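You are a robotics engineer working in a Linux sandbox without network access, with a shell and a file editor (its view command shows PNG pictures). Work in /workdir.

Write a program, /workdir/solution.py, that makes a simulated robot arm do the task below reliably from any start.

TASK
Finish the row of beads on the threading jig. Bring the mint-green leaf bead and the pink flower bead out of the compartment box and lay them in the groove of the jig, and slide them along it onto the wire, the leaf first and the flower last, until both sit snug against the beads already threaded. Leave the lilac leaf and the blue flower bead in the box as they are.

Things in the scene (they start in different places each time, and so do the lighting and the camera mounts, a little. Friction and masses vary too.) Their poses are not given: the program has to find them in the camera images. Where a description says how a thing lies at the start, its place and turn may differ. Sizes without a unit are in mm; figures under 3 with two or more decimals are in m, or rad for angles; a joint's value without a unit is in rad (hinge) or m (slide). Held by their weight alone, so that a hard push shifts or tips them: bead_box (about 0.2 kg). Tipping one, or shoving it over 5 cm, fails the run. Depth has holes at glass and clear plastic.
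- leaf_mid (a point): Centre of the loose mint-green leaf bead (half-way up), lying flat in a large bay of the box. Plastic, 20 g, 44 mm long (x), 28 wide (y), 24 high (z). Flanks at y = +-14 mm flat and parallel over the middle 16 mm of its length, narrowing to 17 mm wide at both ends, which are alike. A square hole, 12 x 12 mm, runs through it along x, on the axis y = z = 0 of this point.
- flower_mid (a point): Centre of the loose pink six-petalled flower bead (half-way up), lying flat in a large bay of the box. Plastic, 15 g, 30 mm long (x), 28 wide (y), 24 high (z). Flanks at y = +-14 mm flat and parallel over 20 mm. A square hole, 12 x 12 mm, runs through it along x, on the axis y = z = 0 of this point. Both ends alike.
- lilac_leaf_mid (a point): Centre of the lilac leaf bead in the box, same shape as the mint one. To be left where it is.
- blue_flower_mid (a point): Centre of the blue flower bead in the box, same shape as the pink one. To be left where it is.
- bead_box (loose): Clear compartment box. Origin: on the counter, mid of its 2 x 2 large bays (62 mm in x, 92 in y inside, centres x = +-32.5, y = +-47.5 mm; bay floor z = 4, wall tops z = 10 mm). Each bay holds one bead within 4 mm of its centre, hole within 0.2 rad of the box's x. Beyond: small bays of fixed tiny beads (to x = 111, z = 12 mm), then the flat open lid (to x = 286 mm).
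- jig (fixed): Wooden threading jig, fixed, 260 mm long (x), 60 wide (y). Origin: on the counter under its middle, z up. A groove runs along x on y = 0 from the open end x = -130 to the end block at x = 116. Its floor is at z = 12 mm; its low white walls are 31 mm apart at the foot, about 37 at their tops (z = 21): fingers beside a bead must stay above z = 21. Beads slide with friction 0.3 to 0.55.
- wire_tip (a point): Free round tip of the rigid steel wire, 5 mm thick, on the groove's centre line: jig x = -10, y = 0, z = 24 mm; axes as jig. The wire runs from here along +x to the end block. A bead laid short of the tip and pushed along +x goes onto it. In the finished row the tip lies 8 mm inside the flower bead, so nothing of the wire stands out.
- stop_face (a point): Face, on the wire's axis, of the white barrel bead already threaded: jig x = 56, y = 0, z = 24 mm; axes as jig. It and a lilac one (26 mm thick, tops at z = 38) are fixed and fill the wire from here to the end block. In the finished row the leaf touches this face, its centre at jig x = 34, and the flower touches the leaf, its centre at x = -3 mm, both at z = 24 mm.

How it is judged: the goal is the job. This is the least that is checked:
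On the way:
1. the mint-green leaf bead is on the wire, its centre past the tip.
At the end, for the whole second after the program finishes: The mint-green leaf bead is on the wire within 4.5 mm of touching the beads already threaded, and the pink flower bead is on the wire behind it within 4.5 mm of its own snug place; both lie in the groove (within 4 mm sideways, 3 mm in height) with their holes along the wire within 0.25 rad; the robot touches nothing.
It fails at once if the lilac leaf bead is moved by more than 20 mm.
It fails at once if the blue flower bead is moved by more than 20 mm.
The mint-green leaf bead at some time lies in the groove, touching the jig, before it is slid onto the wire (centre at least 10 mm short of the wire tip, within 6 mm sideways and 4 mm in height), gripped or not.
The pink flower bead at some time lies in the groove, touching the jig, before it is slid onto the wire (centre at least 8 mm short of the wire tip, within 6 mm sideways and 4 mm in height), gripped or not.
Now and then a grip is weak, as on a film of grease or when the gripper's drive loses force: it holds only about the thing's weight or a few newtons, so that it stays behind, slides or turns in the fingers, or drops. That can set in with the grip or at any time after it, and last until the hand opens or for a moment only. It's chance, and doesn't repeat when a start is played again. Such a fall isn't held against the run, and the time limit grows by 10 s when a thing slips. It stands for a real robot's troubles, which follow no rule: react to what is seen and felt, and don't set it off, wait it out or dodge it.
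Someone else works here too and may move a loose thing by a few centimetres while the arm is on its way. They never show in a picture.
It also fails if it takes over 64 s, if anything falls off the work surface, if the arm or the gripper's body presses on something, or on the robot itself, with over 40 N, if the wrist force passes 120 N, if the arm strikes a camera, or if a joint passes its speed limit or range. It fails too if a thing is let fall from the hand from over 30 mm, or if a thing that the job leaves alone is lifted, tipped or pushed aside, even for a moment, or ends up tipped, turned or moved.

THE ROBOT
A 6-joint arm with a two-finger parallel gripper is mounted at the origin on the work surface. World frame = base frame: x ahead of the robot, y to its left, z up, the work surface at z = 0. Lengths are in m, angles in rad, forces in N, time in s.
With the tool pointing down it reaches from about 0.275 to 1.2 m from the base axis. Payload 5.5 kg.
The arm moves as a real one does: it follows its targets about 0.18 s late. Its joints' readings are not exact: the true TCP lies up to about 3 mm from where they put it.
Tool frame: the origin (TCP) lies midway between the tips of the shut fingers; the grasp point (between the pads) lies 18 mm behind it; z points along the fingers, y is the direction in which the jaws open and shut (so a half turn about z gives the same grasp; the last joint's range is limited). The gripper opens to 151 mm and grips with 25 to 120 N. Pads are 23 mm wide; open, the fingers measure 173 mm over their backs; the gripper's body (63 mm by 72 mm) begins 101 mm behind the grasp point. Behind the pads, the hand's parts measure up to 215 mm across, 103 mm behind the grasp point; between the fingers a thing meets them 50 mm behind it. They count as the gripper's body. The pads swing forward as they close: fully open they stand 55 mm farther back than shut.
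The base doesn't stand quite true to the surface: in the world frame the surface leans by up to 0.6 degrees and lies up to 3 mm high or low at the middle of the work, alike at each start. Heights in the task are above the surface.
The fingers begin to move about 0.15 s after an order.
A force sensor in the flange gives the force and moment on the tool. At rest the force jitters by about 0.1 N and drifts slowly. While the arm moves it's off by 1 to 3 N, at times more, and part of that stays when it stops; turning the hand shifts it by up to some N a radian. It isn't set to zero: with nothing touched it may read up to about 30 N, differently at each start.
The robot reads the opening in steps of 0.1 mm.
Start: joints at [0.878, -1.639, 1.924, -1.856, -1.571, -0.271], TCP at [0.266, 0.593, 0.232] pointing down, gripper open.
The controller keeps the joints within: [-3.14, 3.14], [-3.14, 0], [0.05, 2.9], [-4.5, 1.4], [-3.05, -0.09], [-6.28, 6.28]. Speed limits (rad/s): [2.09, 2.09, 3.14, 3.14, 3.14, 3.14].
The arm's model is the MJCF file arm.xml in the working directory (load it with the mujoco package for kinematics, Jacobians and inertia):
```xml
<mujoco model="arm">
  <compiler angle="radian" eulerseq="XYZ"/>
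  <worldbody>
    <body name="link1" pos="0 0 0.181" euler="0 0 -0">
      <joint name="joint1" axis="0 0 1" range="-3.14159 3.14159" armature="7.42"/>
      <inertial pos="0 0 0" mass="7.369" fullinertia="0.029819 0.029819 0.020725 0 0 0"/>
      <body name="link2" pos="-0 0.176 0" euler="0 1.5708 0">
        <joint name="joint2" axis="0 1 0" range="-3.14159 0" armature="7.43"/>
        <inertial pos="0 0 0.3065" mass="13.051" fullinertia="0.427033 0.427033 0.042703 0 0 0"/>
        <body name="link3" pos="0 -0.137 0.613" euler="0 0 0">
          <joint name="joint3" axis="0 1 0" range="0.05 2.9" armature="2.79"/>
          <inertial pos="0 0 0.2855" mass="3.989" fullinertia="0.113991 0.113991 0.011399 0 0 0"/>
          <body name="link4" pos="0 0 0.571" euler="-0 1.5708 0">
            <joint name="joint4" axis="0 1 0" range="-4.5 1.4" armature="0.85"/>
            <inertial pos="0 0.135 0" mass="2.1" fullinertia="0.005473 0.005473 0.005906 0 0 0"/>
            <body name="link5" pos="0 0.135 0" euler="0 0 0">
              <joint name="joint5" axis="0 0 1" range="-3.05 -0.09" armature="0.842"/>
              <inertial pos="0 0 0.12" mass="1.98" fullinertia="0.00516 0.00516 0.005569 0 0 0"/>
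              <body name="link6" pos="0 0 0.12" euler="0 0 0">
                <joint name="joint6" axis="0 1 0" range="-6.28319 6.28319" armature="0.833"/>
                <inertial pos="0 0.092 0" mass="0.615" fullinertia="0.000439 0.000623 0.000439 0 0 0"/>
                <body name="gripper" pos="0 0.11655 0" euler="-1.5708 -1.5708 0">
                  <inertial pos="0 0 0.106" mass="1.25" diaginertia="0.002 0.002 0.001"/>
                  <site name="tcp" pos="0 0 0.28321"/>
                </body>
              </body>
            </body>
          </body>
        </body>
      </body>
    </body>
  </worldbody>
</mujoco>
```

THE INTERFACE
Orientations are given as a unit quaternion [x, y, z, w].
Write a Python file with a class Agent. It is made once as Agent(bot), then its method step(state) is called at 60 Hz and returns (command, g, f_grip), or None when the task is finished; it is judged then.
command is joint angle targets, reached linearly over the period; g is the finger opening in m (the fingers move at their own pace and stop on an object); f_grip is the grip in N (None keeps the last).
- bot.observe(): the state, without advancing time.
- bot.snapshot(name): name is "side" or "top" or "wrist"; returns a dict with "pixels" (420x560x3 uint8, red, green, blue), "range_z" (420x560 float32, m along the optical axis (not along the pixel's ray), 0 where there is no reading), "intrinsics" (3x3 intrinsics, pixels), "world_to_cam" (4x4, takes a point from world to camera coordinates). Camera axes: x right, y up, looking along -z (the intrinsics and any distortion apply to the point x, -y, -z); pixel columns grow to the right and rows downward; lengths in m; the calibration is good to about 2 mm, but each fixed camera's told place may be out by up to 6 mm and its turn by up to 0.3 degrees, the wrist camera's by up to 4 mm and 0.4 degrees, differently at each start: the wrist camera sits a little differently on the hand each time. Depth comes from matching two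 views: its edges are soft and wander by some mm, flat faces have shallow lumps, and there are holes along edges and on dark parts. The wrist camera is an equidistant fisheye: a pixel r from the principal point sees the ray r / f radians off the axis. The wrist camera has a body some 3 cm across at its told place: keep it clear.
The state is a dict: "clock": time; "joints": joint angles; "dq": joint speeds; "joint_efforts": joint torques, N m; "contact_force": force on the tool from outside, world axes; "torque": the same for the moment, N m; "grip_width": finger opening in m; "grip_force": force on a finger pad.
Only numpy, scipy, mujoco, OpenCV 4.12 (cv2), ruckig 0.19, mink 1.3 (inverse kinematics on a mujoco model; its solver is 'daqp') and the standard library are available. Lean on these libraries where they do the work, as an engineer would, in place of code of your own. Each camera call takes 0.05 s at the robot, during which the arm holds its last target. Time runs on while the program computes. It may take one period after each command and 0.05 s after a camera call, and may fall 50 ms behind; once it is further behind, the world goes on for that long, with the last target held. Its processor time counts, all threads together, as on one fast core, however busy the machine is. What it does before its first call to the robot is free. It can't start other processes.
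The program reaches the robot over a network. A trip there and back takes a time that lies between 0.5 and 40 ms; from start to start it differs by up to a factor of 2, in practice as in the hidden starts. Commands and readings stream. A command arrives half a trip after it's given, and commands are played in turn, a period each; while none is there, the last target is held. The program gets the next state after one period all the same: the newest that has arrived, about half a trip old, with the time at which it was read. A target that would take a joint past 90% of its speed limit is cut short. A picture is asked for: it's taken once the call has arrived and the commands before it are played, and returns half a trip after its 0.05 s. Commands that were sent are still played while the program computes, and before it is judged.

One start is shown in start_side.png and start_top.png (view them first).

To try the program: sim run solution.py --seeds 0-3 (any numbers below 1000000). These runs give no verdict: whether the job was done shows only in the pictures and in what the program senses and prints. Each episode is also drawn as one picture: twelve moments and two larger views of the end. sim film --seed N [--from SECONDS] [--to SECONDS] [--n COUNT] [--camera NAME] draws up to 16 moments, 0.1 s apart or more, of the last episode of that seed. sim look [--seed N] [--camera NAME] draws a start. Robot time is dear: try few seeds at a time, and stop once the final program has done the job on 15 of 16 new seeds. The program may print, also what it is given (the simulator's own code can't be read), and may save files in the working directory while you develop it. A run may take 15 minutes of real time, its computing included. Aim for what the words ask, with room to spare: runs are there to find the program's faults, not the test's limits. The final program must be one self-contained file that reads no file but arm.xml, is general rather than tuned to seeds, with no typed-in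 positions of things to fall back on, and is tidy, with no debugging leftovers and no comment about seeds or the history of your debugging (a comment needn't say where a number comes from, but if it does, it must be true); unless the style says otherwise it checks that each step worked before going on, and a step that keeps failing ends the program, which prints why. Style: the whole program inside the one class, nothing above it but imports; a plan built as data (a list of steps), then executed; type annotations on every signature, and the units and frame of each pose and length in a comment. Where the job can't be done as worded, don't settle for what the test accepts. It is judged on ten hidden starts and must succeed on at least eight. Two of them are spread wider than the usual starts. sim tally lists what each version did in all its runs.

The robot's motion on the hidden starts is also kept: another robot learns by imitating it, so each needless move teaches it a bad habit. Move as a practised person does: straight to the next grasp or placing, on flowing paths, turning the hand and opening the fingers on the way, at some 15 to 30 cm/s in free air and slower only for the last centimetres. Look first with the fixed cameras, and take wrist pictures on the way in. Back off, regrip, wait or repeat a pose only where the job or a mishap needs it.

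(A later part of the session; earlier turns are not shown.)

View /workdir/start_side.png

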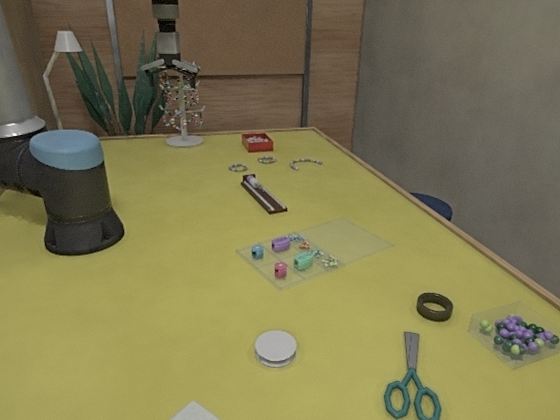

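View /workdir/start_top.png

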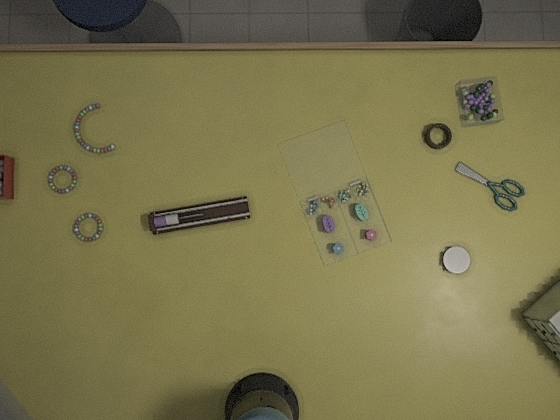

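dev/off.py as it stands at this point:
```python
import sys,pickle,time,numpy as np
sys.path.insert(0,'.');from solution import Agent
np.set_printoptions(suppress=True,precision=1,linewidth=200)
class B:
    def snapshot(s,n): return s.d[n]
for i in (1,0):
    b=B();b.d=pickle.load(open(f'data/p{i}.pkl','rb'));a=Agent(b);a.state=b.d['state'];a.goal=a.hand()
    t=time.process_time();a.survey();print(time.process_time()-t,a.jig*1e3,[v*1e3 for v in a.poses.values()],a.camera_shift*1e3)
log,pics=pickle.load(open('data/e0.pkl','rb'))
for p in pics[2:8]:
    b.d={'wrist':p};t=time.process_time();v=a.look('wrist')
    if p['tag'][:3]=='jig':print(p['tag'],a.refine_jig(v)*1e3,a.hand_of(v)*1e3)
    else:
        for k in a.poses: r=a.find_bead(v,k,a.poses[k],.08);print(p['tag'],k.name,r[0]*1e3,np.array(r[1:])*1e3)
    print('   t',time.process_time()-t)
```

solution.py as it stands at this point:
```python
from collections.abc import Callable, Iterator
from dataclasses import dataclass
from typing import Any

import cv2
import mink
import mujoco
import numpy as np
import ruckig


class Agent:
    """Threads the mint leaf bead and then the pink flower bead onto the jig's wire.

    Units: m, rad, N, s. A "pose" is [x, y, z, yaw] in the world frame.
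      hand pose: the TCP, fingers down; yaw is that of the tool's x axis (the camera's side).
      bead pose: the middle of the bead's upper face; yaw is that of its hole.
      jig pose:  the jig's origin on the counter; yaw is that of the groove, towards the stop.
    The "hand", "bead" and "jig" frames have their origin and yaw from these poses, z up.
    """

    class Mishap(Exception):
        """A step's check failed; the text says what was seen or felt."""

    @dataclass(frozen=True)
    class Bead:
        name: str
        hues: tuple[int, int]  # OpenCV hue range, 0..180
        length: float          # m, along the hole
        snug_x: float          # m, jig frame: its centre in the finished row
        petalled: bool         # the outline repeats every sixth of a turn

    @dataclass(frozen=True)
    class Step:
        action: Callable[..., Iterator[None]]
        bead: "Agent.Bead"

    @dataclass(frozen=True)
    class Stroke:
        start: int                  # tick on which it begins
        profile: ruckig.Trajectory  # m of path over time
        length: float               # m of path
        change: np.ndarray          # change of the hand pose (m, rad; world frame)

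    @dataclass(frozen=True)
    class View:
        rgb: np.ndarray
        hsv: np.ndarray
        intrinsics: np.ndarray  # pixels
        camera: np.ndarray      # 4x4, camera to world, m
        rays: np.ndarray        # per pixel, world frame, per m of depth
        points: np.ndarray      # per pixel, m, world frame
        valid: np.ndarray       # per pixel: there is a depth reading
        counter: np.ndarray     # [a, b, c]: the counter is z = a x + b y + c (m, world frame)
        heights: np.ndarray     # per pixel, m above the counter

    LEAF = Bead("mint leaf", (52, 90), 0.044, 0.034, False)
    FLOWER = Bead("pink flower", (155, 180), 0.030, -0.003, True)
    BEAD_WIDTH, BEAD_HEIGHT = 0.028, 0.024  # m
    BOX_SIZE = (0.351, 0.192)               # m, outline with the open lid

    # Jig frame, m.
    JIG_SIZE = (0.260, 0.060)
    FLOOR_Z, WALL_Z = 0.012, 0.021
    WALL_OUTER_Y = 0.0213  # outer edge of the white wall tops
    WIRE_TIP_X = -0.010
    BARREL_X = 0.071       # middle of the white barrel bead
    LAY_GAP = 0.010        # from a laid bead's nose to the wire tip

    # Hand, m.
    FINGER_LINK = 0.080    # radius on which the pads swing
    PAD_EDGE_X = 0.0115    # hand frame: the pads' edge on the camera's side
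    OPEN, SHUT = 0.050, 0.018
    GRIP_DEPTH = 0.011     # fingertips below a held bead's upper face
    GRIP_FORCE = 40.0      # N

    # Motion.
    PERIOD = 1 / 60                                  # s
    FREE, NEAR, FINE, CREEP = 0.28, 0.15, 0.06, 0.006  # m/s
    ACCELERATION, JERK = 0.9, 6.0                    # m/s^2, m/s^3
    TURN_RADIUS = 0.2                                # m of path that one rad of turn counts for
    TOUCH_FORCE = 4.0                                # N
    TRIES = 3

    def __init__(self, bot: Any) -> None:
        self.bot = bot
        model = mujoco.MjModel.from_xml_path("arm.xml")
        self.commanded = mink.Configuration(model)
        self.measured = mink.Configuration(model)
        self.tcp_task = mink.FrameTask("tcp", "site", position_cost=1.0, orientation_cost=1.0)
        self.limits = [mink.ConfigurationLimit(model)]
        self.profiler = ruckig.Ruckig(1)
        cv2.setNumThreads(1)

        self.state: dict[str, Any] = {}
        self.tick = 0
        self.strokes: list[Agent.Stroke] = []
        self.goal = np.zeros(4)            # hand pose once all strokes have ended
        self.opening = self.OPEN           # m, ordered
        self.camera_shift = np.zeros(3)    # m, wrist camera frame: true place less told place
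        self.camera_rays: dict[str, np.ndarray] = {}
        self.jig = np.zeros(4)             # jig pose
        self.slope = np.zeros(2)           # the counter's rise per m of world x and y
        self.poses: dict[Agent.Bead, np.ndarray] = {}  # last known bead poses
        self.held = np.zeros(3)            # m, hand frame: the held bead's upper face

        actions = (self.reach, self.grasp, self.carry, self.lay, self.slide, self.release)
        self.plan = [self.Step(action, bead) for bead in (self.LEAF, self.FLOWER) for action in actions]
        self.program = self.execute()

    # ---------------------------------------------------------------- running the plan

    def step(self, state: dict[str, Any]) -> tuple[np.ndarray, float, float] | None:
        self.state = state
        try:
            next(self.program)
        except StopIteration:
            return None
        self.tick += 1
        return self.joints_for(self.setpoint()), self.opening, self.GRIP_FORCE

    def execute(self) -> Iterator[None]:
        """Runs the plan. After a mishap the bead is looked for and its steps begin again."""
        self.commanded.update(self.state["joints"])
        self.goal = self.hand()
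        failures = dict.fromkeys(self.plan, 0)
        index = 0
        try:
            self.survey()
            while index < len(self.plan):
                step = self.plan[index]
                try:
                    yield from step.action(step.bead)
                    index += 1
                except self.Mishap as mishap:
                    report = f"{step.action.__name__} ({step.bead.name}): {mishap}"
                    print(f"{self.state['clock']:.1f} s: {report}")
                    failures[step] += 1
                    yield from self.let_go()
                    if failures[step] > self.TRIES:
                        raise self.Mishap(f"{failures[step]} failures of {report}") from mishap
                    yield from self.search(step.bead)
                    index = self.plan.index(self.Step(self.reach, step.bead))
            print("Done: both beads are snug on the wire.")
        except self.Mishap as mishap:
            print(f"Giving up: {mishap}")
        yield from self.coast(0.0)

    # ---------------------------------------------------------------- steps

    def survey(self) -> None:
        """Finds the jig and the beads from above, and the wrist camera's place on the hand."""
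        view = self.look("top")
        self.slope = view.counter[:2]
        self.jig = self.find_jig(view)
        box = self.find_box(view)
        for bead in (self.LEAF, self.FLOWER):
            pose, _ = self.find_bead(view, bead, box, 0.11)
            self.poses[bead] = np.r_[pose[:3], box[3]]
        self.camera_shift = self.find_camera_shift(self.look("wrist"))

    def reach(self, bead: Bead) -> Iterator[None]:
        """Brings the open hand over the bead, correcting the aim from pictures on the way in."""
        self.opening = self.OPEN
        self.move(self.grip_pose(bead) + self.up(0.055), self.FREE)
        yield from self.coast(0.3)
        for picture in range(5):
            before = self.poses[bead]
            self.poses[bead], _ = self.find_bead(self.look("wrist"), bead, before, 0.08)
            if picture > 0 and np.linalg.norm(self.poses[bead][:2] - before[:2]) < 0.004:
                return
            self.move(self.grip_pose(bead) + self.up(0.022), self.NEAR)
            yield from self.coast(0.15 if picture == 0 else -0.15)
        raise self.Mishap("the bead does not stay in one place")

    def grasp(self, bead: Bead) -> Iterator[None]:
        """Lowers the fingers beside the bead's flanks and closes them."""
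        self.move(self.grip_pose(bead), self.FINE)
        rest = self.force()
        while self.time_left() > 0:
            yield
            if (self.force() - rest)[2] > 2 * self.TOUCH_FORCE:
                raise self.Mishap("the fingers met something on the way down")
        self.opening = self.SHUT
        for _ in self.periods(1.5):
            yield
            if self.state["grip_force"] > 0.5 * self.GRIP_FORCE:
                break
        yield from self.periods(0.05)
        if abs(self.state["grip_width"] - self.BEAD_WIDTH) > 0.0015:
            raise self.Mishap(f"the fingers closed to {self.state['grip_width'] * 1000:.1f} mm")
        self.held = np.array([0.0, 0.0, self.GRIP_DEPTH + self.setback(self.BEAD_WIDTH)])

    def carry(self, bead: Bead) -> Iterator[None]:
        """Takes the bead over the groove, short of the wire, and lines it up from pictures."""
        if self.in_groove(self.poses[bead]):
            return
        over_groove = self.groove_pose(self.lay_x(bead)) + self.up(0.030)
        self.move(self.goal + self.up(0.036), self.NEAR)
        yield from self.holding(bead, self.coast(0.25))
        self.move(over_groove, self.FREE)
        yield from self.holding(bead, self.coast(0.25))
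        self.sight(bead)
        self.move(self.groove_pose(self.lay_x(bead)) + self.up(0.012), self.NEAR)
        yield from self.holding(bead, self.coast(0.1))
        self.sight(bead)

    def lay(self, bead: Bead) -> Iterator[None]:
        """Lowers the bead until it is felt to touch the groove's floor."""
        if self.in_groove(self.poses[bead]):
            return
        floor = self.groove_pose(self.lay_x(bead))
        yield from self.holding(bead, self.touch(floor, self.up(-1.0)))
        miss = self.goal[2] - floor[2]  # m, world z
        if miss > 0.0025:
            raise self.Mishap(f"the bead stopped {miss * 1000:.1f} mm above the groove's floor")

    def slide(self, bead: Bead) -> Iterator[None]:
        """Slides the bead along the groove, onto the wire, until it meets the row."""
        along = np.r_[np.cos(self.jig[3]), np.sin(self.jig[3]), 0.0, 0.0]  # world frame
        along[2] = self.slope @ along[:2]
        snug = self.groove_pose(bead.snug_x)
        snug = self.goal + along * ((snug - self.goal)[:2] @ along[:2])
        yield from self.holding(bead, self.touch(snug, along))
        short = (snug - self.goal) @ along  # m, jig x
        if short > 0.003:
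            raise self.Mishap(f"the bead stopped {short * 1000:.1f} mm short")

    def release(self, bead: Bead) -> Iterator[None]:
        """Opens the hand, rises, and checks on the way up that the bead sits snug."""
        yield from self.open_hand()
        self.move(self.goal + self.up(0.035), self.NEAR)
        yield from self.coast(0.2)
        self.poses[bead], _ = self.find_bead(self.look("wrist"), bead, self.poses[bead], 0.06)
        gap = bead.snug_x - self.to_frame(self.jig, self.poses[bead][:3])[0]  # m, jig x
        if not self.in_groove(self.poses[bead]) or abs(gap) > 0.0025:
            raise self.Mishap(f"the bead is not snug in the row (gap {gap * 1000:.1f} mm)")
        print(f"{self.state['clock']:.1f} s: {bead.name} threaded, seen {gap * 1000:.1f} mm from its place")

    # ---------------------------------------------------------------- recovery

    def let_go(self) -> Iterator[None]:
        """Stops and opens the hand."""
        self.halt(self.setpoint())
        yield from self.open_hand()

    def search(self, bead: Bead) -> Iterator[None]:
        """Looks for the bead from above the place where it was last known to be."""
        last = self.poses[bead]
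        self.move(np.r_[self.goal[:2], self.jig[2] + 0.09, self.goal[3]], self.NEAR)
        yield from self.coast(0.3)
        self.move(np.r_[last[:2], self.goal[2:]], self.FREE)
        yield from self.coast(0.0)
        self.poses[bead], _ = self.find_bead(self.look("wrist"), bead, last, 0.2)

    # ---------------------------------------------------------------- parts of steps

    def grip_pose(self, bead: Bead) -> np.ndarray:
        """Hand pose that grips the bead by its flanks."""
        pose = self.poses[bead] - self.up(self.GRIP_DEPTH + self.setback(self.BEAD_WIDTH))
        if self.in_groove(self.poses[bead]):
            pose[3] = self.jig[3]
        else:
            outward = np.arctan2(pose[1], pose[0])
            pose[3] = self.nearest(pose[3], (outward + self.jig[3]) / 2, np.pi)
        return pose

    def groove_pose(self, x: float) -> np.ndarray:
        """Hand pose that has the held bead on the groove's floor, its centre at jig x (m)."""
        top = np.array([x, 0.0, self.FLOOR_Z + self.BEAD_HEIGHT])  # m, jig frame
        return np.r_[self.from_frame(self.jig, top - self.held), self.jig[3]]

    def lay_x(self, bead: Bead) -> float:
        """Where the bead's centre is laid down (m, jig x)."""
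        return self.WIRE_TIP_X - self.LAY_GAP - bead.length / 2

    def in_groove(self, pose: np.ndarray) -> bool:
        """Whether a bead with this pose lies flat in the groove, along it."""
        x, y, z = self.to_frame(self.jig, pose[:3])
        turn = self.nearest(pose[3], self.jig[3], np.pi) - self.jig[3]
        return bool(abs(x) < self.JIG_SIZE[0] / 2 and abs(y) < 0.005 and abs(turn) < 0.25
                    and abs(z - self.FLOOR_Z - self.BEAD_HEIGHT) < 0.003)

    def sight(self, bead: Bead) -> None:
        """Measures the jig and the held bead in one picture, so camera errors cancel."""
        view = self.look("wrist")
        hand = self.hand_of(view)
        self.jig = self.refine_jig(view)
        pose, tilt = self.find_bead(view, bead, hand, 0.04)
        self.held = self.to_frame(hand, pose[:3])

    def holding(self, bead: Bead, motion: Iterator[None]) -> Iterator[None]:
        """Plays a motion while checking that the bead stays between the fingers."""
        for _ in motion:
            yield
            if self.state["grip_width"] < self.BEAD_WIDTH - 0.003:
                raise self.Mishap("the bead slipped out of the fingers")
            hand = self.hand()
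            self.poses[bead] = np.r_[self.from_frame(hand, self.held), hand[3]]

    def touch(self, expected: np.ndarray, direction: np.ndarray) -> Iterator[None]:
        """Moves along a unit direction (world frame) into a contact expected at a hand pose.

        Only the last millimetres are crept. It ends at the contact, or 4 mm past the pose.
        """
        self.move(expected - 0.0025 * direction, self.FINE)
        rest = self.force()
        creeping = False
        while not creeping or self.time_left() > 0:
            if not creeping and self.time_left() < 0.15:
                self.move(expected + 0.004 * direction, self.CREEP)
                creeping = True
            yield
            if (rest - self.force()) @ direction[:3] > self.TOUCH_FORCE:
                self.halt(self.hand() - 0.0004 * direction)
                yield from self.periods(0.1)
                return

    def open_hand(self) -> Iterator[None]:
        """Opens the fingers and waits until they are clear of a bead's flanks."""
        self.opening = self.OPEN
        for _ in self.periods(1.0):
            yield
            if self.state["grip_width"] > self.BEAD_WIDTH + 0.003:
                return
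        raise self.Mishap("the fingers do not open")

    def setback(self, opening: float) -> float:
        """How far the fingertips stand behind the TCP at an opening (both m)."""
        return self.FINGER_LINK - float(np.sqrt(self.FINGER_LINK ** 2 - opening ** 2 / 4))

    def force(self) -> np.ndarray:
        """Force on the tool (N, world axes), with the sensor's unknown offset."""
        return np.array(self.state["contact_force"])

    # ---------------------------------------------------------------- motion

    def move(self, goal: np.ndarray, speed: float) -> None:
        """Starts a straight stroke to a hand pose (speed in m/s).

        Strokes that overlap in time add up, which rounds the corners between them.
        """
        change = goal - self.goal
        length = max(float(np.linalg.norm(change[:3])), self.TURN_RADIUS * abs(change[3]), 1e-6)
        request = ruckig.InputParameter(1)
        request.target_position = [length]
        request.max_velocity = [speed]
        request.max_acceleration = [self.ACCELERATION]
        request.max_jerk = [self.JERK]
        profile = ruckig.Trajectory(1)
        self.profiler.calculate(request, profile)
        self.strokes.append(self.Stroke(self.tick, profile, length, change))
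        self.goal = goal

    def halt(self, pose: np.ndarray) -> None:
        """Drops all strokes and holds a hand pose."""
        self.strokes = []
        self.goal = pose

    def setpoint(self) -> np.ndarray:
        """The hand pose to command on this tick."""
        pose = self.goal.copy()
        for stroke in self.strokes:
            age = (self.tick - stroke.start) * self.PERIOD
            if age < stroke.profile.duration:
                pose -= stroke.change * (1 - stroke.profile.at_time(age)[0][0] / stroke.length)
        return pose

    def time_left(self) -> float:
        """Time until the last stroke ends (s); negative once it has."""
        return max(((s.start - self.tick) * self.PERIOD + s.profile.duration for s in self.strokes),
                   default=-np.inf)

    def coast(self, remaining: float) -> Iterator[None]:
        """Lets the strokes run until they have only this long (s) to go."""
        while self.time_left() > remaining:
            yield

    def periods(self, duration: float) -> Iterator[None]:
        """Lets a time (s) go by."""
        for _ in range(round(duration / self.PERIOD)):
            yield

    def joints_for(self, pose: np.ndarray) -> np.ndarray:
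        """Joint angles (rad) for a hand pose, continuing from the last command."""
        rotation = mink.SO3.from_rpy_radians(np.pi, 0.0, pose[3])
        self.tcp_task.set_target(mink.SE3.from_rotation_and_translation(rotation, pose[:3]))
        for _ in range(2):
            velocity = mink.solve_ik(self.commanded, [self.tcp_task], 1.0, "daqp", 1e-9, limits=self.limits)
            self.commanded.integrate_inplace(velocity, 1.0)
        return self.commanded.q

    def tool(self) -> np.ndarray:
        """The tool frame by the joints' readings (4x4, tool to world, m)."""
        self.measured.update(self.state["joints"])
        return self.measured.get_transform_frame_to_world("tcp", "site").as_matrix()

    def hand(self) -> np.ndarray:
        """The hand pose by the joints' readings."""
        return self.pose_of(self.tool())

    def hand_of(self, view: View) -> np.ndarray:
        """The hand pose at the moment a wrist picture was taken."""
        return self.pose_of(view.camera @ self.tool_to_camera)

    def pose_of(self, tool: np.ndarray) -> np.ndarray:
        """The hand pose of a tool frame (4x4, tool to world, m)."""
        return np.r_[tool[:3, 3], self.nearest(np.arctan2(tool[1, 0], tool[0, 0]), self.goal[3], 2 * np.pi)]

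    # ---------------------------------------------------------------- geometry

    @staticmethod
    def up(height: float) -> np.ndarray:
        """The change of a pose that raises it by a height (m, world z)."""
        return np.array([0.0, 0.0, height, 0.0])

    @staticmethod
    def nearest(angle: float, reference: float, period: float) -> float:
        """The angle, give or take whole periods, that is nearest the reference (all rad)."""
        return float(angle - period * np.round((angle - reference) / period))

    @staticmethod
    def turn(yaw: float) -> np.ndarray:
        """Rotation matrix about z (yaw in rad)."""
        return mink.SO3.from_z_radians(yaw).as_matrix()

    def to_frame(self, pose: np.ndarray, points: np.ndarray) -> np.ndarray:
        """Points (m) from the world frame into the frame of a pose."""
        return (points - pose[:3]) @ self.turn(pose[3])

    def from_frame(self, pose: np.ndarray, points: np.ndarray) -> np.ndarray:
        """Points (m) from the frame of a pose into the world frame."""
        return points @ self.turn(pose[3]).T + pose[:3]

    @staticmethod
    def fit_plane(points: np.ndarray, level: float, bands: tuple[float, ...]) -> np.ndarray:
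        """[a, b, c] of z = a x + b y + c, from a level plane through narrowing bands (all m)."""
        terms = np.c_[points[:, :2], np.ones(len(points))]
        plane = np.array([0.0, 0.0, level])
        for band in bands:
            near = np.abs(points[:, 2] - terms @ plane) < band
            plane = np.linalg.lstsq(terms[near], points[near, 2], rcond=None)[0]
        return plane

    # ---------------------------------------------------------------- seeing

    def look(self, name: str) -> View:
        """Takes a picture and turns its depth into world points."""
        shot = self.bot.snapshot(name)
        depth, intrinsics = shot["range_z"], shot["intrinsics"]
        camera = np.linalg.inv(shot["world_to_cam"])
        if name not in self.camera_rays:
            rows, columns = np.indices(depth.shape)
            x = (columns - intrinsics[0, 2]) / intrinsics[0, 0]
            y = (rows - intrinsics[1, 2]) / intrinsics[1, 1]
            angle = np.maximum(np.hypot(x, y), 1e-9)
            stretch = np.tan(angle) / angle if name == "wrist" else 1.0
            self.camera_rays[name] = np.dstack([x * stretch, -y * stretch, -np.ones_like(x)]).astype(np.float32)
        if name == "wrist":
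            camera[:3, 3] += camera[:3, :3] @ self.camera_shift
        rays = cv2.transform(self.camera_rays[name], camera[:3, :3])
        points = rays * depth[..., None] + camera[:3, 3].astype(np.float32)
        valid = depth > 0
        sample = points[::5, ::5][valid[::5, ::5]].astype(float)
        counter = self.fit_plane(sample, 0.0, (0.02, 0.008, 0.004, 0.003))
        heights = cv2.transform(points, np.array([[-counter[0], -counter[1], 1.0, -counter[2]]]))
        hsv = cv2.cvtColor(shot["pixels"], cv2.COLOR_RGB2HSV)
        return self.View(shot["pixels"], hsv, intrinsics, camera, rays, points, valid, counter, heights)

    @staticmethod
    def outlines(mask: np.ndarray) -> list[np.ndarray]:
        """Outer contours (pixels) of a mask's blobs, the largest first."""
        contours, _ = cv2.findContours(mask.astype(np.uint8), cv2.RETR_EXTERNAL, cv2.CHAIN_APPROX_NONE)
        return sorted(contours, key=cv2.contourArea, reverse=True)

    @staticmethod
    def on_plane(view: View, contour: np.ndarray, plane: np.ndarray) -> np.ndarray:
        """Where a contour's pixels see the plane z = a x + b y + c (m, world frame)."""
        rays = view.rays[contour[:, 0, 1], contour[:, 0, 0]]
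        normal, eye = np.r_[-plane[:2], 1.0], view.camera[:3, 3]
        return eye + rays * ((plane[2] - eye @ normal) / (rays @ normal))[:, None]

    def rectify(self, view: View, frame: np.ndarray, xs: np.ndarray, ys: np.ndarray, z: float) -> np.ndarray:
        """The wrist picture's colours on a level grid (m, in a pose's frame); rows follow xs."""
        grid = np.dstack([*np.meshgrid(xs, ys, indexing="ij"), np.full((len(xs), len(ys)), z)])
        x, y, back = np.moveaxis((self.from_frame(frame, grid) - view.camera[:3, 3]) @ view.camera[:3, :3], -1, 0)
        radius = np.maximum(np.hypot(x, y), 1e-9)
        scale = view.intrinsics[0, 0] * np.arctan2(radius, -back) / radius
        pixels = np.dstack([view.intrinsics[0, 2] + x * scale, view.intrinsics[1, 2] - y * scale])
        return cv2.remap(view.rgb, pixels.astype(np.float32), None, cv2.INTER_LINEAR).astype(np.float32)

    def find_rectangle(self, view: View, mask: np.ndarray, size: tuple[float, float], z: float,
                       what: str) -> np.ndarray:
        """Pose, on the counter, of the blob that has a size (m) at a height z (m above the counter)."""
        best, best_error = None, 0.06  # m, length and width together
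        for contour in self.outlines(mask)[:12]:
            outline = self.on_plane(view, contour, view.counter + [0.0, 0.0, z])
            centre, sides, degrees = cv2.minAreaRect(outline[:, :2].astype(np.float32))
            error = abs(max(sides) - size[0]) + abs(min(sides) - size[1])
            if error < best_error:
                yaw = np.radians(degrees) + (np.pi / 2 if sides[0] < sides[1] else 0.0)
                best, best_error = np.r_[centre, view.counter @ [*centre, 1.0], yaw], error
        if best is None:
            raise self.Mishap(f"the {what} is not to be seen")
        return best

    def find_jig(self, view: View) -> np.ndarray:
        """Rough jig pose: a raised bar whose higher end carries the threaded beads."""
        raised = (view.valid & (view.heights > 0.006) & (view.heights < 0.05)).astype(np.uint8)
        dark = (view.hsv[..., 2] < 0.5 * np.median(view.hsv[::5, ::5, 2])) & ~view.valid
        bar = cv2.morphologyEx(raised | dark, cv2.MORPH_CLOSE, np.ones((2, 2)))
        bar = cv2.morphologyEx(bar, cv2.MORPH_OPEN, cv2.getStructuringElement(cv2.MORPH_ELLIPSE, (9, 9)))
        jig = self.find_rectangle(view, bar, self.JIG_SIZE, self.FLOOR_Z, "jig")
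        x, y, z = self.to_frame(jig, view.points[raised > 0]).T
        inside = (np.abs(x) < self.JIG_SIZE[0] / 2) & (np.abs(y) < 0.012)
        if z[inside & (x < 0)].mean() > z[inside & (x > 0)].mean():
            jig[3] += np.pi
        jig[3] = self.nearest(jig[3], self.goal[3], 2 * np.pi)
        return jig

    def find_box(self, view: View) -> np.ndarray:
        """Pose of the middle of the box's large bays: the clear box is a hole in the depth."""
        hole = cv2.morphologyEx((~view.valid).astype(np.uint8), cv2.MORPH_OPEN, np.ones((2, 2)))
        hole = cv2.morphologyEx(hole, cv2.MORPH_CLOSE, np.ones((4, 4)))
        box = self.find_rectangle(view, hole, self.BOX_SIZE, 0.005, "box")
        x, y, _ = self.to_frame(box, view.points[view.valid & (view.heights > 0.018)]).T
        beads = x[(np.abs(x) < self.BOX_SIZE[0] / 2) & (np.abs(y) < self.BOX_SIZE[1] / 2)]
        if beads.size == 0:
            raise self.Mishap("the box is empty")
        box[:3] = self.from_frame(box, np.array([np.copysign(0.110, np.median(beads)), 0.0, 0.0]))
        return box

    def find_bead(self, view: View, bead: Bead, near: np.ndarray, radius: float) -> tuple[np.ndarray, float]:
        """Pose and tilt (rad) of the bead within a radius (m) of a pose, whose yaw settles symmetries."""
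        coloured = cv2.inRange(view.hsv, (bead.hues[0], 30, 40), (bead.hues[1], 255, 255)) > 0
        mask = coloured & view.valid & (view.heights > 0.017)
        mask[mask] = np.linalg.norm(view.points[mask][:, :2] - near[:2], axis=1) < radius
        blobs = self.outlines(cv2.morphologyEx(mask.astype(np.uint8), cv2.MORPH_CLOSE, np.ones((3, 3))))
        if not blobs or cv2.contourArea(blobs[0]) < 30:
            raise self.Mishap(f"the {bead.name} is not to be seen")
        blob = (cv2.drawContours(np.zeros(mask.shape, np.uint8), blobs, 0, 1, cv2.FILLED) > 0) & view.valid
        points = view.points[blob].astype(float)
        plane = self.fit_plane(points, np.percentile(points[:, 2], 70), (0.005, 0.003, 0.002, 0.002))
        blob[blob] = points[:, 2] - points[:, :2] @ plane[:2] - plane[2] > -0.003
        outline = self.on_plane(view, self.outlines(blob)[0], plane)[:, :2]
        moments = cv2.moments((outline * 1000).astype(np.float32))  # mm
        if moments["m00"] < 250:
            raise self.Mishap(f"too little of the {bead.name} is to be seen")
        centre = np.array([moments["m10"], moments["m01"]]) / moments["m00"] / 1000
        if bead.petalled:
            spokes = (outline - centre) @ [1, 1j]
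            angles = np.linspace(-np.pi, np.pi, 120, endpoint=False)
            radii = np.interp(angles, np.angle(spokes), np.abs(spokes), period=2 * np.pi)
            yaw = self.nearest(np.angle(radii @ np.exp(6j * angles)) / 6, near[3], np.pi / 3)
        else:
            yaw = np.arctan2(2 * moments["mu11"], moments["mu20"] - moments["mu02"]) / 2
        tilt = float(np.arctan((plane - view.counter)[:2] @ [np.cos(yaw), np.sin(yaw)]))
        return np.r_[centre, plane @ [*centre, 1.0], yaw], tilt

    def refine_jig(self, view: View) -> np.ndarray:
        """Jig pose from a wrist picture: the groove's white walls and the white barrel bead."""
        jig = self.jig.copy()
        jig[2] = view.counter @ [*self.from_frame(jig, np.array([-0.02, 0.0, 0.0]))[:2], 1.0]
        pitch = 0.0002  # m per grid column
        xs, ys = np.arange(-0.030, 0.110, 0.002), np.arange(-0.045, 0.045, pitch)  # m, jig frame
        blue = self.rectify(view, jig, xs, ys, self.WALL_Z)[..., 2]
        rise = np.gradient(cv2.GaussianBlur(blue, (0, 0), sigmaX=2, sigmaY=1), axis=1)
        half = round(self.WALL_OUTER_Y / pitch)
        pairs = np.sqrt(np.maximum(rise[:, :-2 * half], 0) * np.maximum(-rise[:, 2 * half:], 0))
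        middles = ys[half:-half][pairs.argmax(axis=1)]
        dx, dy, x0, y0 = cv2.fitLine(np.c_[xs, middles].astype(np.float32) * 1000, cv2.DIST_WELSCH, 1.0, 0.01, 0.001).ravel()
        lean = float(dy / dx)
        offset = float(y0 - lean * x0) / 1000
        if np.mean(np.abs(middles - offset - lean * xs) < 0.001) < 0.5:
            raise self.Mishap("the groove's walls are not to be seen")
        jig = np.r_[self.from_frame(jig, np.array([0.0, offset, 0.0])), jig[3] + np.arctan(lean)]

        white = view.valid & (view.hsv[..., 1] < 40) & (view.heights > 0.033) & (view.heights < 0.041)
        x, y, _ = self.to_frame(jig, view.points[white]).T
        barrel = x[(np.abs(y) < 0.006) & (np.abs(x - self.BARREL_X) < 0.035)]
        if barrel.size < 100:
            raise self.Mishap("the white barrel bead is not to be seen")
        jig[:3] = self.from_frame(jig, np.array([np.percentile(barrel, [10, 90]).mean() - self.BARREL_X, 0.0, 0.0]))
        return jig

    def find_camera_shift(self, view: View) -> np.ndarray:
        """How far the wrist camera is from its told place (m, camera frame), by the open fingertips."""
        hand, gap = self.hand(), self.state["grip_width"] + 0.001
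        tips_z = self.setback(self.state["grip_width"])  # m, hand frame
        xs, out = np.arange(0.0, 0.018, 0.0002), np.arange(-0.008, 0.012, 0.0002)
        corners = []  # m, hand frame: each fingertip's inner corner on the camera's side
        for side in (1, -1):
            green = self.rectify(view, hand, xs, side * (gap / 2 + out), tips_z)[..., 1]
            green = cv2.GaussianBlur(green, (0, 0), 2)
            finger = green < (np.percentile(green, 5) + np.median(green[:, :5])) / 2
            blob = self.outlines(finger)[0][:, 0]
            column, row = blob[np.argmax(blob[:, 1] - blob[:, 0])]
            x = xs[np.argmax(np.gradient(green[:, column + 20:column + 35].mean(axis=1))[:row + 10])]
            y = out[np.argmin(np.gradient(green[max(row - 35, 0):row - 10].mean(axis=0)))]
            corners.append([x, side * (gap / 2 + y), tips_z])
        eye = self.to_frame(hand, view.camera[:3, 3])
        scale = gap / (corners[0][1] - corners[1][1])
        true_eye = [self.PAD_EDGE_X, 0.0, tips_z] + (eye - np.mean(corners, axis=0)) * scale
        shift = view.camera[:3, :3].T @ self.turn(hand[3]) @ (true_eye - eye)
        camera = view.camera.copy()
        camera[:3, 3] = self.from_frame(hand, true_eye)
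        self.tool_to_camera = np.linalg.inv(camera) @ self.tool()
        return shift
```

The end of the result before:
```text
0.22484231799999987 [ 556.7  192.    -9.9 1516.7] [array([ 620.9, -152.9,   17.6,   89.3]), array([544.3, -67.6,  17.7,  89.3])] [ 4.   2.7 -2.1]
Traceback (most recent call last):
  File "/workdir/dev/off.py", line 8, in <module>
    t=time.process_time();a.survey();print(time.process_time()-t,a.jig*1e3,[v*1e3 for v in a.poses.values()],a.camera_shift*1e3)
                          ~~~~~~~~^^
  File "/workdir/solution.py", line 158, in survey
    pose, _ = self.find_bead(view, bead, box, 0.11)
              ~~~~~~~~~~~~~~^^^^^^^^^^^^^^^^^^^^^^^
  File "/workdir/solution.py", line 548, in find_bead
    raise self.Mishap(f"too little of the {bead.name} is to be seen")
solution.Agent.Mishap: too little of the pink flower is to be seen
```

```bash
cd /workdir; python - <<'E'
s=open('solution.py').read()
s=s.replace('''            pose, _ = self.find_bead(view, bead, box, 0.11)
            self.poses[bead] = np.r_[pose[:3], box[3]]
''','''            blob = self.find_blob(view, bead, box, 0.11)
            self.poses[bead] = np.r_[np.median(view.points[blob], axis=0), box[3]]
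''')
s=s.replace('''    def find_bead(self, view: View, bead: Bead, near: np.ndarray, radius: float) -> tuple[np.ndarray, float]:
        """Pose and tilt (rad) of the bead within a radius (m) of a pose, whose yaw settles symmetries."""
''','''    def find_blob(self, view: View, bead: Bead, near: np.ndarray, radius: float) -> np.ndarray:
        """Pixel mask of the bead, told by colour and height, within a radius (m) of a pose."""
''')
s=s.replace('''        blob = (cv2.drawContours(np.zeros(mask.shape, np.uint8), blobs, 0, 1, cv2.FILLED) > 0) & view.valid
''','''        return (cv2.drawContours(np.zeros(mask.shape, np.uint8), blobs, 0, 1, cv2.FILLED) > 0) & view.valid

    def find_bead(self, view: View, bead: Bead, near: np.ndarray, radius: float) -> tuple[np.ndarray, float]:
        """Pose and tilt (rad) of the bead within a radius (m) of a pose, whose yaw settles symmetries."""
        blob = self.find_blob(view, bead, near, radius)
''')
open('solution.py','w').write(s)
E
python dev/off.py
```

```text
0.21522173599999994 [ 556.7  192.    -9.9 1516.7] [array([ 619.7, -152.2,   17.1,   89.3]), array([544.4, -68.2,  18. ,  89.3])] [ 4.   2.7 -2.1]
0.15324037800000023 [ 520.9   50.3    1.1 1699. ] [array([ 445.2, -221.6,   30.5, 3066.8]), array([ 502.9, -228.3,   30.3, 3066.8])] [ 0.4  3.5 -2.7]
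jig150 [ 514.1   43.9   -2.8 1706.1] [ 530.9   -4.3  150.  1730.7]
   t 0.02490332999999989
jig80 [ 514.8   44.    -3.  1706.3] [ 530.9   -4.4   80.1 1730.8]
   t 0.02982396300000012
box150 mint leaf [ 440.6 -226.    27.1 -289.5] [7.5]
box150 pink flower [ 499.  -233.5   26.1 2937.5] [15.7]
   t 0.029114582999999694
moving mint leaf [ 440.9 -226.    26.8 -277.7] [6.4]
moving pink flower [ 498.8 -233.4   26.  2913.3] [-6.2]
   t 0.02537077099999996
box50 mint leaf [ 441.8 -226.2   26.7 -272.6] [-1.3]
box50 pink flower [ 499.5 -233.7   25.9 2927.6] [7.6]
   t 0.026500310999999943
fl60 mint leaf [ 442.8 -226.    26.8 -222.6] [-6.1]
fl60 pink flower [ 500.4 -233.5   26.2 2944. ] [17.1]
   t 0.026216621999999745
```

```bash
cd /workdir; sed -i 's/FINGER_LINK = 0.080    #/FINGER_LINK = 0.0792   #/' solution.py; cat > dev/go.sh <<'E'
#!/bin/bash
cd /workdir; cat solution.py dev/wrap.py $2 > dev/logged.py; sim run dev/logged.py --seeds $1
E
chmod +x dev/go.sh; dev/go.sh 0-1
```

```text
seed 0: ran (14.65 s)
  peaks (forces smoothed over 0.04 s; joint_speed as a share of its limit): {'wrist_N': 12.77, 'joint_speed': 0.36}
  printed:
      0.00 survey jig [ 520.9   50.3    1.1 1699. ] shift [ 0.2  3.  -1. ] slope [-5.3 -2.7]
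      3.32 bead mint leaf [ 441.5 -225.4   28.3 -271.1] [-11.7]
      3.83 bead mint leaf [ 441.6 -226.2   28.4 -282.5] [-9.]
    4.8 s: grasp (mint leaf): the fingers closed to 25.4 mm
      5.87 bead mint leaf [ 442.2 -225.9   28.6 -269.4] [-1.1]
      6.12 bead mint leaf [ 442.1 -226.    28.6 -267.7] [6.8]
      6.60 bead mint leaf [ 442.3 -225.9   28.4 -271.5] [0.8]
    7.6 s: grasp (mint leaf): the fingers closed to 25.4 mm
      8.64 bead mint leaf [ 442.3 -225.5   28.5 -261.3] [0.4]
      8.88 bead mint leaf [ 442.5 -225.5   28.6 -252. ] [-1.4]
      9.36 bead mint leaf [ 442.6 -225.6   28.4 -264.6] [-7.4]
    10.4 s: grasp (mint leaf): the fingers closed to 25.4 mm
      11.40 bead mint leaf [ 442.7 -225.2   28.5 -265.6] [2.1]
      11.64 bead mint leaf [ 442.7 -225.2   28.5 -260.4] [2.4]
      12.12 bead mint leaf [ 443.  -225.2   28.3 -249.5] [-4.3]
    13.1 s: grasp (mint leaf): the fingers closed to 25.4 mm
    Giving up: 4 failures of grasp (mint leaf): the fingers closed to 25.4 mm
    saved r 0
seed 1: ran (14.13 s)
  peaks (forces smoothed over 0.04 s; joint_speed as a share of its limit): {'wrist_N': 11.96, 'joint_speed': 0.27}
  printed:
      0.00 survey jig [ 556.7  192.    -9.9 1516.7] shift [ 4.   2.1 -0.4] slope [-6.3  1. ]
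      3.29 bead mint leaf [ 622.6 -163.8   26.5  113.1] [-2.7]
      3.74 bead mint leaf [ 622.8 -164.    26.5  103.1] [-4.]
    4.8 s: grasp (mint leaf): the fingers closed to 25.4 mm
      5.73 bead mint leaf [ 622.8 -163.9   26.5  102.4] [-2.9]
      5.90 bead mint leaf [ 622.7 -163.8   26.5  119.5] [-1.9]
      6.38 bead mint leaf [ 623.  -164.    26.6   94.5] [-1.3]
    7.4 s: grasp (mint leaf): the fingers closed to 25.4 mm
      8.36 bead mint leaf [ 623.  -163.9   26.5  109.6] [-0.3]
      8.52 bead mint leaf [ 623.1 -163.9   26.5  103.5] [-3.8]
      8.99 bead mint leaf [ 623.4 -163.9   26.5   99.3] [-2.6]
    10.0 s: grasp (mint leaf): the fingers closed to 25.4 mm
      10.98 bead mint leaf [ 623.4 -163.9   26.5   95.7] [-6.3]
      11.14 bead mint leaf [ 623.5 -163.8   26.5  103.1] [-5.3]
      11.62 bead mint leaf [ 623.7 -163.9   26.6   95.1] [-4.4]
    12.6 s: grasp (mint leaf): the fingers closed to 25.4 mm
    Giving up: 4 failures of grasp (mint leaf): the fingers closed to 25.4 mm
    saved r 1
seed 0 drawn, picture: /workdir/pics/film_5_0.png
seed 1 drawn, picture: /workdir/pics/film_5_1.png
2 run
```

```bash
cd /workdir; cat > dev/lg.py <<'E'
import sys,pickle,numpy as np
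np.set_printoptions(suppress=True,linewidth=200,precision=1,floatmode='fixed')
log,pics=pickle.load(open(f'data/r{sys.argv[1]}.pkl','rb'));L=np.array(log)
a,b=float(sys.argv[2]),float(sys.argv[3]);k=int(sys.argv[4]) if len(sys.argv)>4 else 1
S=L[(L[:,0]>a)&(L[:,0]<b)]
for r in S[::k]: print('%.3f'%r[0],r[1:4]*1e3,r[5:8]*1e3,r[9:12]-S[0,9:12],'w %.1f f %.1f g %.0f cpu %.0f'%(r[12]*1e3,r[13],r[14]*1e3,r[15]*1e3))
E
python dev/lg.py 0 3.7 5.3 2
```

View /workdir/pics/film_5_0.png

```text
3.717 [ 442.7 -224.2   49.4] [ 443.6 -216.7   68.6] [0.0 0.0 0.0] w 50.0 f 0.0 g 50 cpu 1
3.750 [ 442.3 -224.6   45.9] [ 443.7 -218.6   65.8] [ 0.1  0.5 -0.3] w 50.0 f 0.0 g 50 cpu 2
3.783 [ 442.0 -224.9   42.9] [ 443.6 -220.1   62.7] [ 0.2 -0.3  0.8] w 50.0 f 0.0 g 50 cpu 0
3.817 [ 441.7 -225.1   40.7] [ 443.5 -221.3   59.3] [1.3 0.0 0.2] w 50.0 f 0.0 g 50 cpu 1
3.917 [ 441.6 -225.3   39.2] [ 442.6 -223.5   49.6] [ 0.0  0.5 -1.7] w 50.0 f 0.0 g 50 cpu 0
3.950 [ 441.5 -225.4   38.1] [ 442.3 -223.8   47.2] [-0.4  0.4 -1.2] w 50.0 f 0.0 g 50 cpu 0
3.983 [ 441.5 -225.4   37.1] [ 442.1 -224.2   45.2] [-0.5  0.4 -0.1] w 50.0 f 0.0 g 50 cpu 2
4.017 [ 441.5 -225.5   35.7] [ 441.9 -224.5   43.6] [-0.5  1.1 -0.2] w 50.0 f 0.0 g 50 cpu 3
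4.050 [ 441.5 -225.6   34.0] [ 441.8 -224.7   42.1] [-0.1  0.3 -0.5] w 50.0 f 0.0 g 50 cpu 1
4.083 [ 441.5 -225.6   32.0] [ 441.7 -224.9   40.8] [ 0.1 -0.3 -0.1] w 50.0 f 0.0 g 50 cpu 1
4.117 [ 441.5 -225.7   30.0] [ 441.7 -225.1   39.4] [ 0.5 -0.6  0.0] w 50.0 f 0.0 g 50 cpu 1
4.150 [ 441.5 -225.8   28.0] [ 441.7 -225.3   38.0] [-0.0  0.3  0.2] w 50.0 f 0.0 g 50 cpu 1
4.183 [ 441.5 -225.8   26.0] [ 441.6 -225.4   36.4] [-0.0 -0.4 -0.3] w 50.0 f 0.0 g 50 cpu 0
4.217 [ 441.5 -225.9   24.0] [ 441.6 -225.5   34.8] [ 0.7 -0.1  0.5] w 50.0 f 0.0 g 50 cpu 0
4.250 [ 441.6 -226.0   22.0] [ 441.6 -225.6   33.1] [ 0.6 -0.5  0.6] w 50.0 f 0.0 g 50 cpu 1
4.283 [ 441.6 -226.1   20.1] [ 441.6 -225.7   31.3] [ 0.1 -0.1 -0.4] w 50.0 f 0.0 g 50 cpu 0
4.317 [ 441.6 -226.1   18.3] [ 441.6 -225.8   29.4] [-0.1  0.2 -0.5] w 50.0 f 0.0 g 50 cpu 0
4.350 [ 441.6 -226.2   17.1] [ 441.6 -225.8   27.5] [-0.3 -0.7 -0.9] w 50.0 f 0.0 g 50 cpu 0
4.383 [ 441.6 -226.2   16.4] [ 441.6 -225.9   25.6] [-0.9 -0.1 -0.6] w 50.0 f 0.0 g 50 cpu 0
4.417 [ 441.6 -226.2   16.1] [ 441.6 -225.9   23.8] [-0.5  0.4 -0.5] w 50.0 f 0.0 g 50 cpu 0
4.450 [ 441.6 -226.2   16.1] [ 441.6 -226.0   22.0] [ 0.3  0.0 -0.9] w 50.0 f 0.0 g 50 cpu 1
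4.483 [ 441.6 -226.2   16.1] [ 441.5 -226.0   20.6] [-0.1  0.2 -0.3] w 50.0 f 0.0 g 18 cpu 0
4.517 [ 441.6 -226.2   16.1] [ 441.5 -226.0   19.4] [-0.1 -0.3 -0.5] w 50.0 f 0.0 g 18 cpu 0
4.550 [ 441.6 -226.2   16.1] [ 441.5 -226.0   18.5] [ 0.2  0.2 -0.2] w 50.0 f 0.0 g 18 cpu 1
4.583 [ 441.6 -226.2   16.1] [ 441.5 -226.1   17.8] [ 0.2 -0.2 -0.3] w 50.0 f 0.0 g 18 cpu 0
4.617 [ 441.6 -226.2   16.1] [ 441.5 -226.1   17.3] [-0.5 -0.4 -0.3] w 50.0 f 0.0 g 18 cpu 0
4.650 [ 441.6 -226.2   16.1] [ 441.5 -226.1   16.9] [-0.1 -0.1 -0.4] w 47.4 f 0.0 g 18 cpu 0
4.683 [ 441.6 -226.2   16.1] [ 441.5 -226.1   16.7] [-0.7 -0.4  0.1] w 42.3 f 0.0 g 18 cpu 0
4.717 [ 441.6 -226.2   16.1] [ 441.6 -226.1   16.5] [-0.3 -0.0 -0.0] w 37.0 f 0.0 g 18 cpu 2
4.750 [ 441.6 -226.2   16.1] [ 441.6 -226.2   16.4] [-0.2 -0.4  0.2] w 31.7 f 0.0 g 18 cpu 0
4.783 [ 441.6 -226.2   16.1] [ 441.6 -226.2   16.3] [-8.7  6.2 33.1] w 26.7 f 23.0 g 18 cpu 0
4.817 [ 441.6 -226.2   16.1] [ 442.0 -226.6   16.7] [-2.0  1.8  9.0] w 25.4 f 40.9 g 18 cpu 2
4.850 [ 441.6 -226.2   16.1] [ 442.0 -226.6   16.7] [-2.1  1.5 10.7] w 25.4 f 40.9 g 50 cpu 0
4.883 [ 441.6 -226.2   16.1] [ 442.0 -226.6   16.7] [-2.8  2.3 11.7] w 25.4 f 41.0 g 50 cpu 1
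4.917 [ 441.6 -226.2   16.1] [ 442.0 -226.6   16.7] [-2.7  2.6 12.2] w 25.4 f 41.1 g 50 cpu 0
4.950 [ 441.6 -226.2   16.1] [ 442.0 -226.7   16.7] [-2.4  2.2 11.4] w 25.4 f 41.0 g 50 cpu 0
4.983 [ 441.6 -226.2   16.1] [ 442.0 -226.7   16.7] [-2.5  2.3 11.4] w 25.4 f 41.0 g 50 cpu 0
5.017 [ 441.6 -226.2   16.1] [ 442.0 -226.6   16.6] [-0.5 -0.3 -0.6] w 28.0 f 2.4 g 50 cpu 0
5.050 [ 441.6 -226.2   16.1] [ 441.8 -226.4   16.4] [-0.5 -0.0 -0.1] w 33.0 f 0.0 g 50 cpu 0
5.083 [ 441.6 -226.2   16.2] [ 441.7 -226.3   16.2] [-0.2 -0.1  0.0] w 38.5 f 0.0 g 50 cpu 1
5.117 [ 441.6 -226.2   16.7] [ 441.6 -226.2   16.2] [-0.4 -0.1  0.1] w 43.8 f 0.0 g 50 cpu 1
5.150 [ 441.6 -226.2   17.7] [ 441.6 -226.2   16.1] [-0.4 -0.1 -0.1] w 48.8 f 0.0 g 50 cpu 0
5.183 [ 441.6 -226.2   19.5] [ 441.6 -226.2   16.2] [-0.1 -0.2 -0.3] w 49.9 f 0.0 g 50 cpu 0
5.217 [ 441.6 -226.2   22.2] [ 441.6 -226.2   16.3] [-0.1 -0.4 -0.1] w 50.0 f 0.0 g 50 cpu 1
5.250 [ 441.6 -226.2   25.9] [ 441.5 -226.1   16.7] [-0.4 -1.0 -0.6] w 50.0 f 0.0 g 50 cpu 1
5.283 [ 441.6 -226.2   30.1] [ 441.5 -226.1   17.4] [ 0.2 -0.4 -1.2] w 50.0 f 0.0 g 50 cpu 1
```

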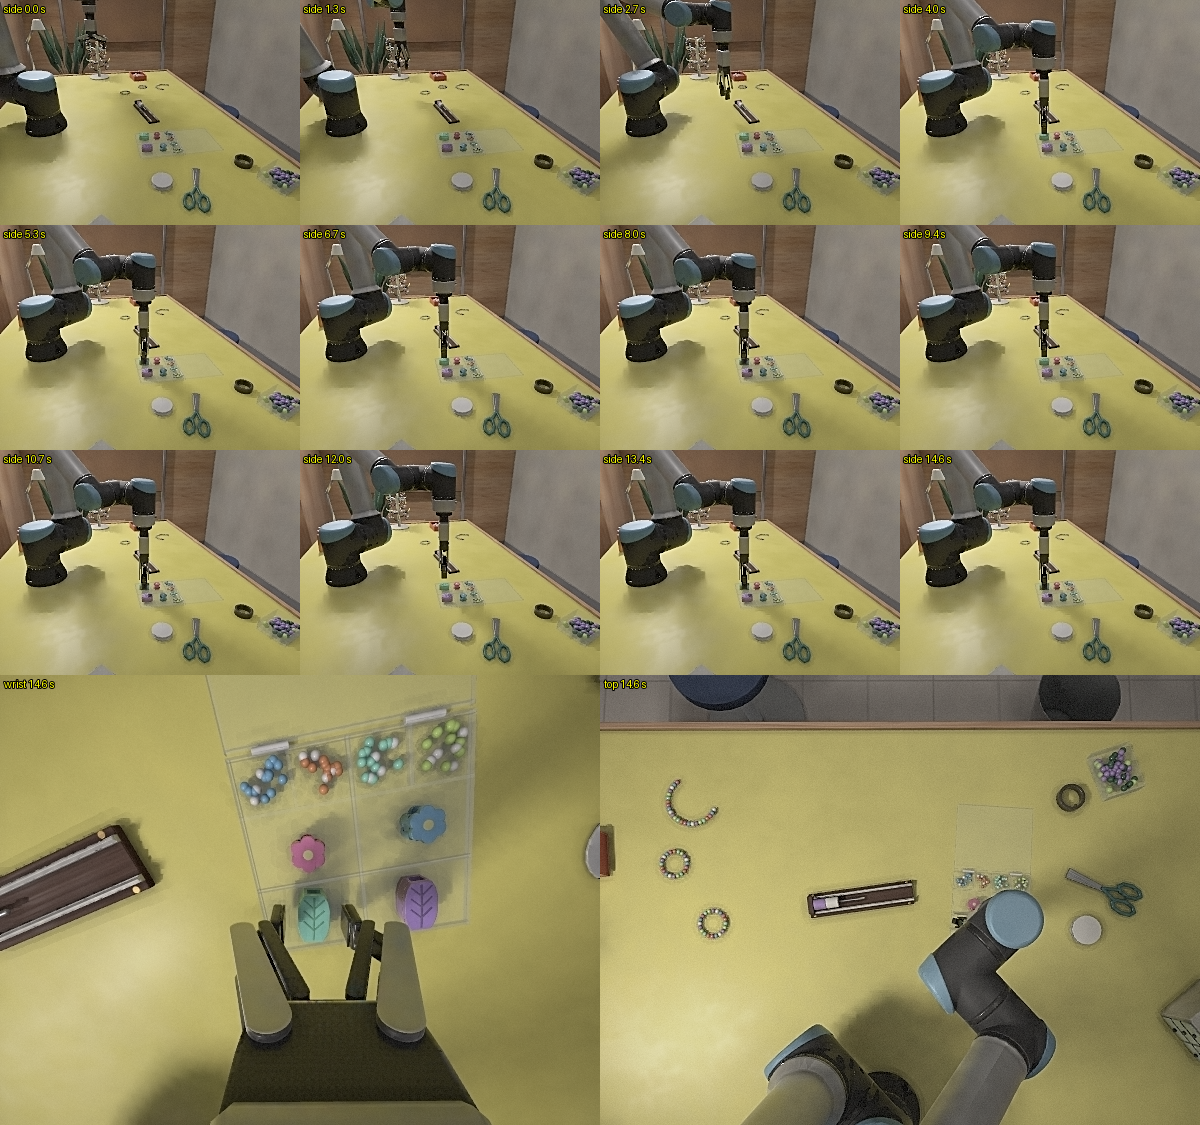

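```bash
cd /workdir; python - <<'E'
s=open('solution.py').read()
s=s.replace('''    GRIP_FORCE = 40.0      # N
''','''    GRIP_FORCE = 30.0      # N
    FINGER_GIVE = 6.4e-5   # m by which the opening reads low per N on the pads
''')
s=s.replace('''        if abs(self.state["grip_width"] - self.BEAD_WIDTH) > 0.0015:
            raise self.Mishap(f"the fingers closed to {self.state['grip_width'] * 1000:.1f} mm")
''','''        if abs(self.pad_gap() - self.BEAD_WIDTH) > 0.0015:
            raise self.Mishap(f"the fingers closed to {self.pad_gap() * 1000:.1f} mm")
''')
s=s.replace('''if self.state["grip_width"] < self.BEAD_WIDTH - 0.003:''','''if self.pad_gap() < self.BEAD_WIDTH - 0.003:''')
s=s.replace('''    def force(self)''','''    def pad_gap(self) -> float:
        """The true gap between the pads (m)."""
        return self.state["grip_width"] + self.FINGER_GIVE * self.state["grip_force"]

    def force(self)''')
open('solution.py','w').write(s)
E
dev/go.sh 0-1
```

```text
seed 0: ran (24.92 s)
  peaks (forces smoothed over 0.04 s; joint_speed as a share of its limit): {'wrist_N': 9.53, 'joint_speed': 0.36}
  printed:
      0.00 survey jig [ 520.9   50.3    1.1 1699. ] shift [ 0.2  3.  -1. ] slope [-5.3 -2.7]
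      3.32 bead mint leaf [ 441.5 -225.4   28.3 -272.9] [-11.8]
      3.83 bead mint leaf [ 441.6 -226.2   28.4 -280.7] [-8.8]
      6.80 jig [ 514.8   44.5   -1.5 1705.5]
      6.80 bead mint leaf [ 515.9  -21.6   66.4 1549.5] [4.8]
      6.80 held [ 1.  -0.5 11.9]
      7.27 jig [ 514.8   44.6   -1.2 1706.1]
      7.27 bead mint leaf [  523.3     5.1    56.9 -1310.9] [-0.1]
      7.27 held [ 0.8 -0.4 11.8]
      8.70 touch past expected 4.0 w 27.132
      11.13 touch past expected 4.0 w 27.132
      11.72 bead mint leaf [  509.1    79.7    34.6 -1400. ] [-6.8]
    11.7 s: mint leaf threaded, seen -1.6 mm from its place
    13.2 s: reach (pink flower): too little of the pink flower is to be seen
      13.92 bead pink flower [ 499.8 -233.3   27.9 2916.6] [20.]
      14.34 bead pink flower [ 499.9 -233.5   28.1 2919.9] [21.2]
      14.82 bead pink flower [ 500.2 -233.7   27.8 2938. ] [14.7]
      17.74 jig [ 514.8   44.6   -1.3 1706.8]
      17.74 bead pink flower [ 518.4  -23.1   64.1 1423.7] [5.8]
      17.74 held [ 0.5 -1.2 11.7]
      18.17 jig [ 514.6   45.1   -1.2 1706.4]
      18.17 bead pink flower [ 520.3    8.7   56.6 1676.9] [1.1]
      18.17 held [ 0.3 -1.3 11.7]
      18.74 touch past expected -5.49 w 26.112
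    18.7 s: lay (pink flower): the bead stopped 5.5 mm above the groove's floor
      19.68 bead pink flower [ 521.1   10.1   37.1 1699.7] [-13.2]
      19.81 bead pink flower [ 521.5   10.1   37.1 1683.9] [-0.6]
      20.29 bead pink flower [ 521.     9.9   37.1 1720.2] [6.6]
      22.76 touch past expected 0.17 w 27.132
      23.34 bead pink flower [ 516.7   43.5   37.  1705.2] [-15.4]
    23.3 s: pink flower threaded, seen -1.1 mm from its place
    Done: both beads are snug on the wire.
    saved r 3
seed 1: ran (21.14 s)
  peaks (forces smoothed over 0.04 s; joint_speed as a share of its limit): {'wrist_N': 9.17, 'joint_speed': 0.32}
  printed:
      0.00 survey jig [ 556.7  192.    -9.9 1516.7] shift [ 4.   2.1 -0.4] slope [-6.3  1. ]
      3.29 bead mint leaf [ 622.6 -163.8   26.5  113.1] [-2.7]
      3.74 bead mint leaf [ 622.8 -163.9   26.5  104. ] [-4.]
      6.45 jig [ 560.   171.8   -2.8 1506.7]
      6.45 bead mint leaf [ 566.   100.1   56.6 1345. ] [6.6]
      6.45 held [ 0.9  0.5 11.7]
      6.93 jig [ 560.   175.9   -2.4 1514.6]
      6.93 bead mint leaf [ 556.5  138.6   50.2 1547. ] [2.1]
      6.93 held [ 0.7  0.  11.7]
      7.91 touch past expected -0.69 w 26.009999999999998
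      10.18 touch past expected 0.93 w 26.009999999999998
      10.76 bead mint leaf [ 561.6  210.7   33.4 1537.5] [4.8]
    10.8 s: mint leaf threaded, seen -0.8 mm from its place
    12.0 s: reach (pink flower): too little of the pink flower is to be seen
      12.82 bead pink flower [548.7 -78.   26.8  68.7] [-26.4]
      13.11 bead pink flower [549.  -78.   26.9 100.7] [-19.7]
      13.58 bead pink flower [549.  -78.   26.7  65.6] [-18.3]
      16.18 jig [ 560.2  173.3   -2.6 1513.7]
      16.18 bead pink flower [ 557.2  100.8   63.  1269.7] [5.3]
      16.18 held [ 0.3 -0.2 11.8]
      16.60 jig [ 560.   176.5   -2.4 1513. ]
      16.60 bead pink flower [ 558.9  138.2   55.5 1546.2] [-8.3]
      16.60 held [ 0.3 -0.7 11.8]
      17.57 touch past expected -0.72 w 26.112
      18.99 touch past expected 0.28 w 26.112
      19.57 bead pink flower [ 558.7  173.6   33.5 1526.3] [-5.2]
    19.6 s: pink flower threaded, seen -0.1 mm from its place
    Done: both beads are snug on the wire.
    saved r 2
seed 0 drawn, picture: /workdir/pics/film_7_0.png
seed 1 drawn, picture: /workdir/pics/film_7_1.png
2 run
```

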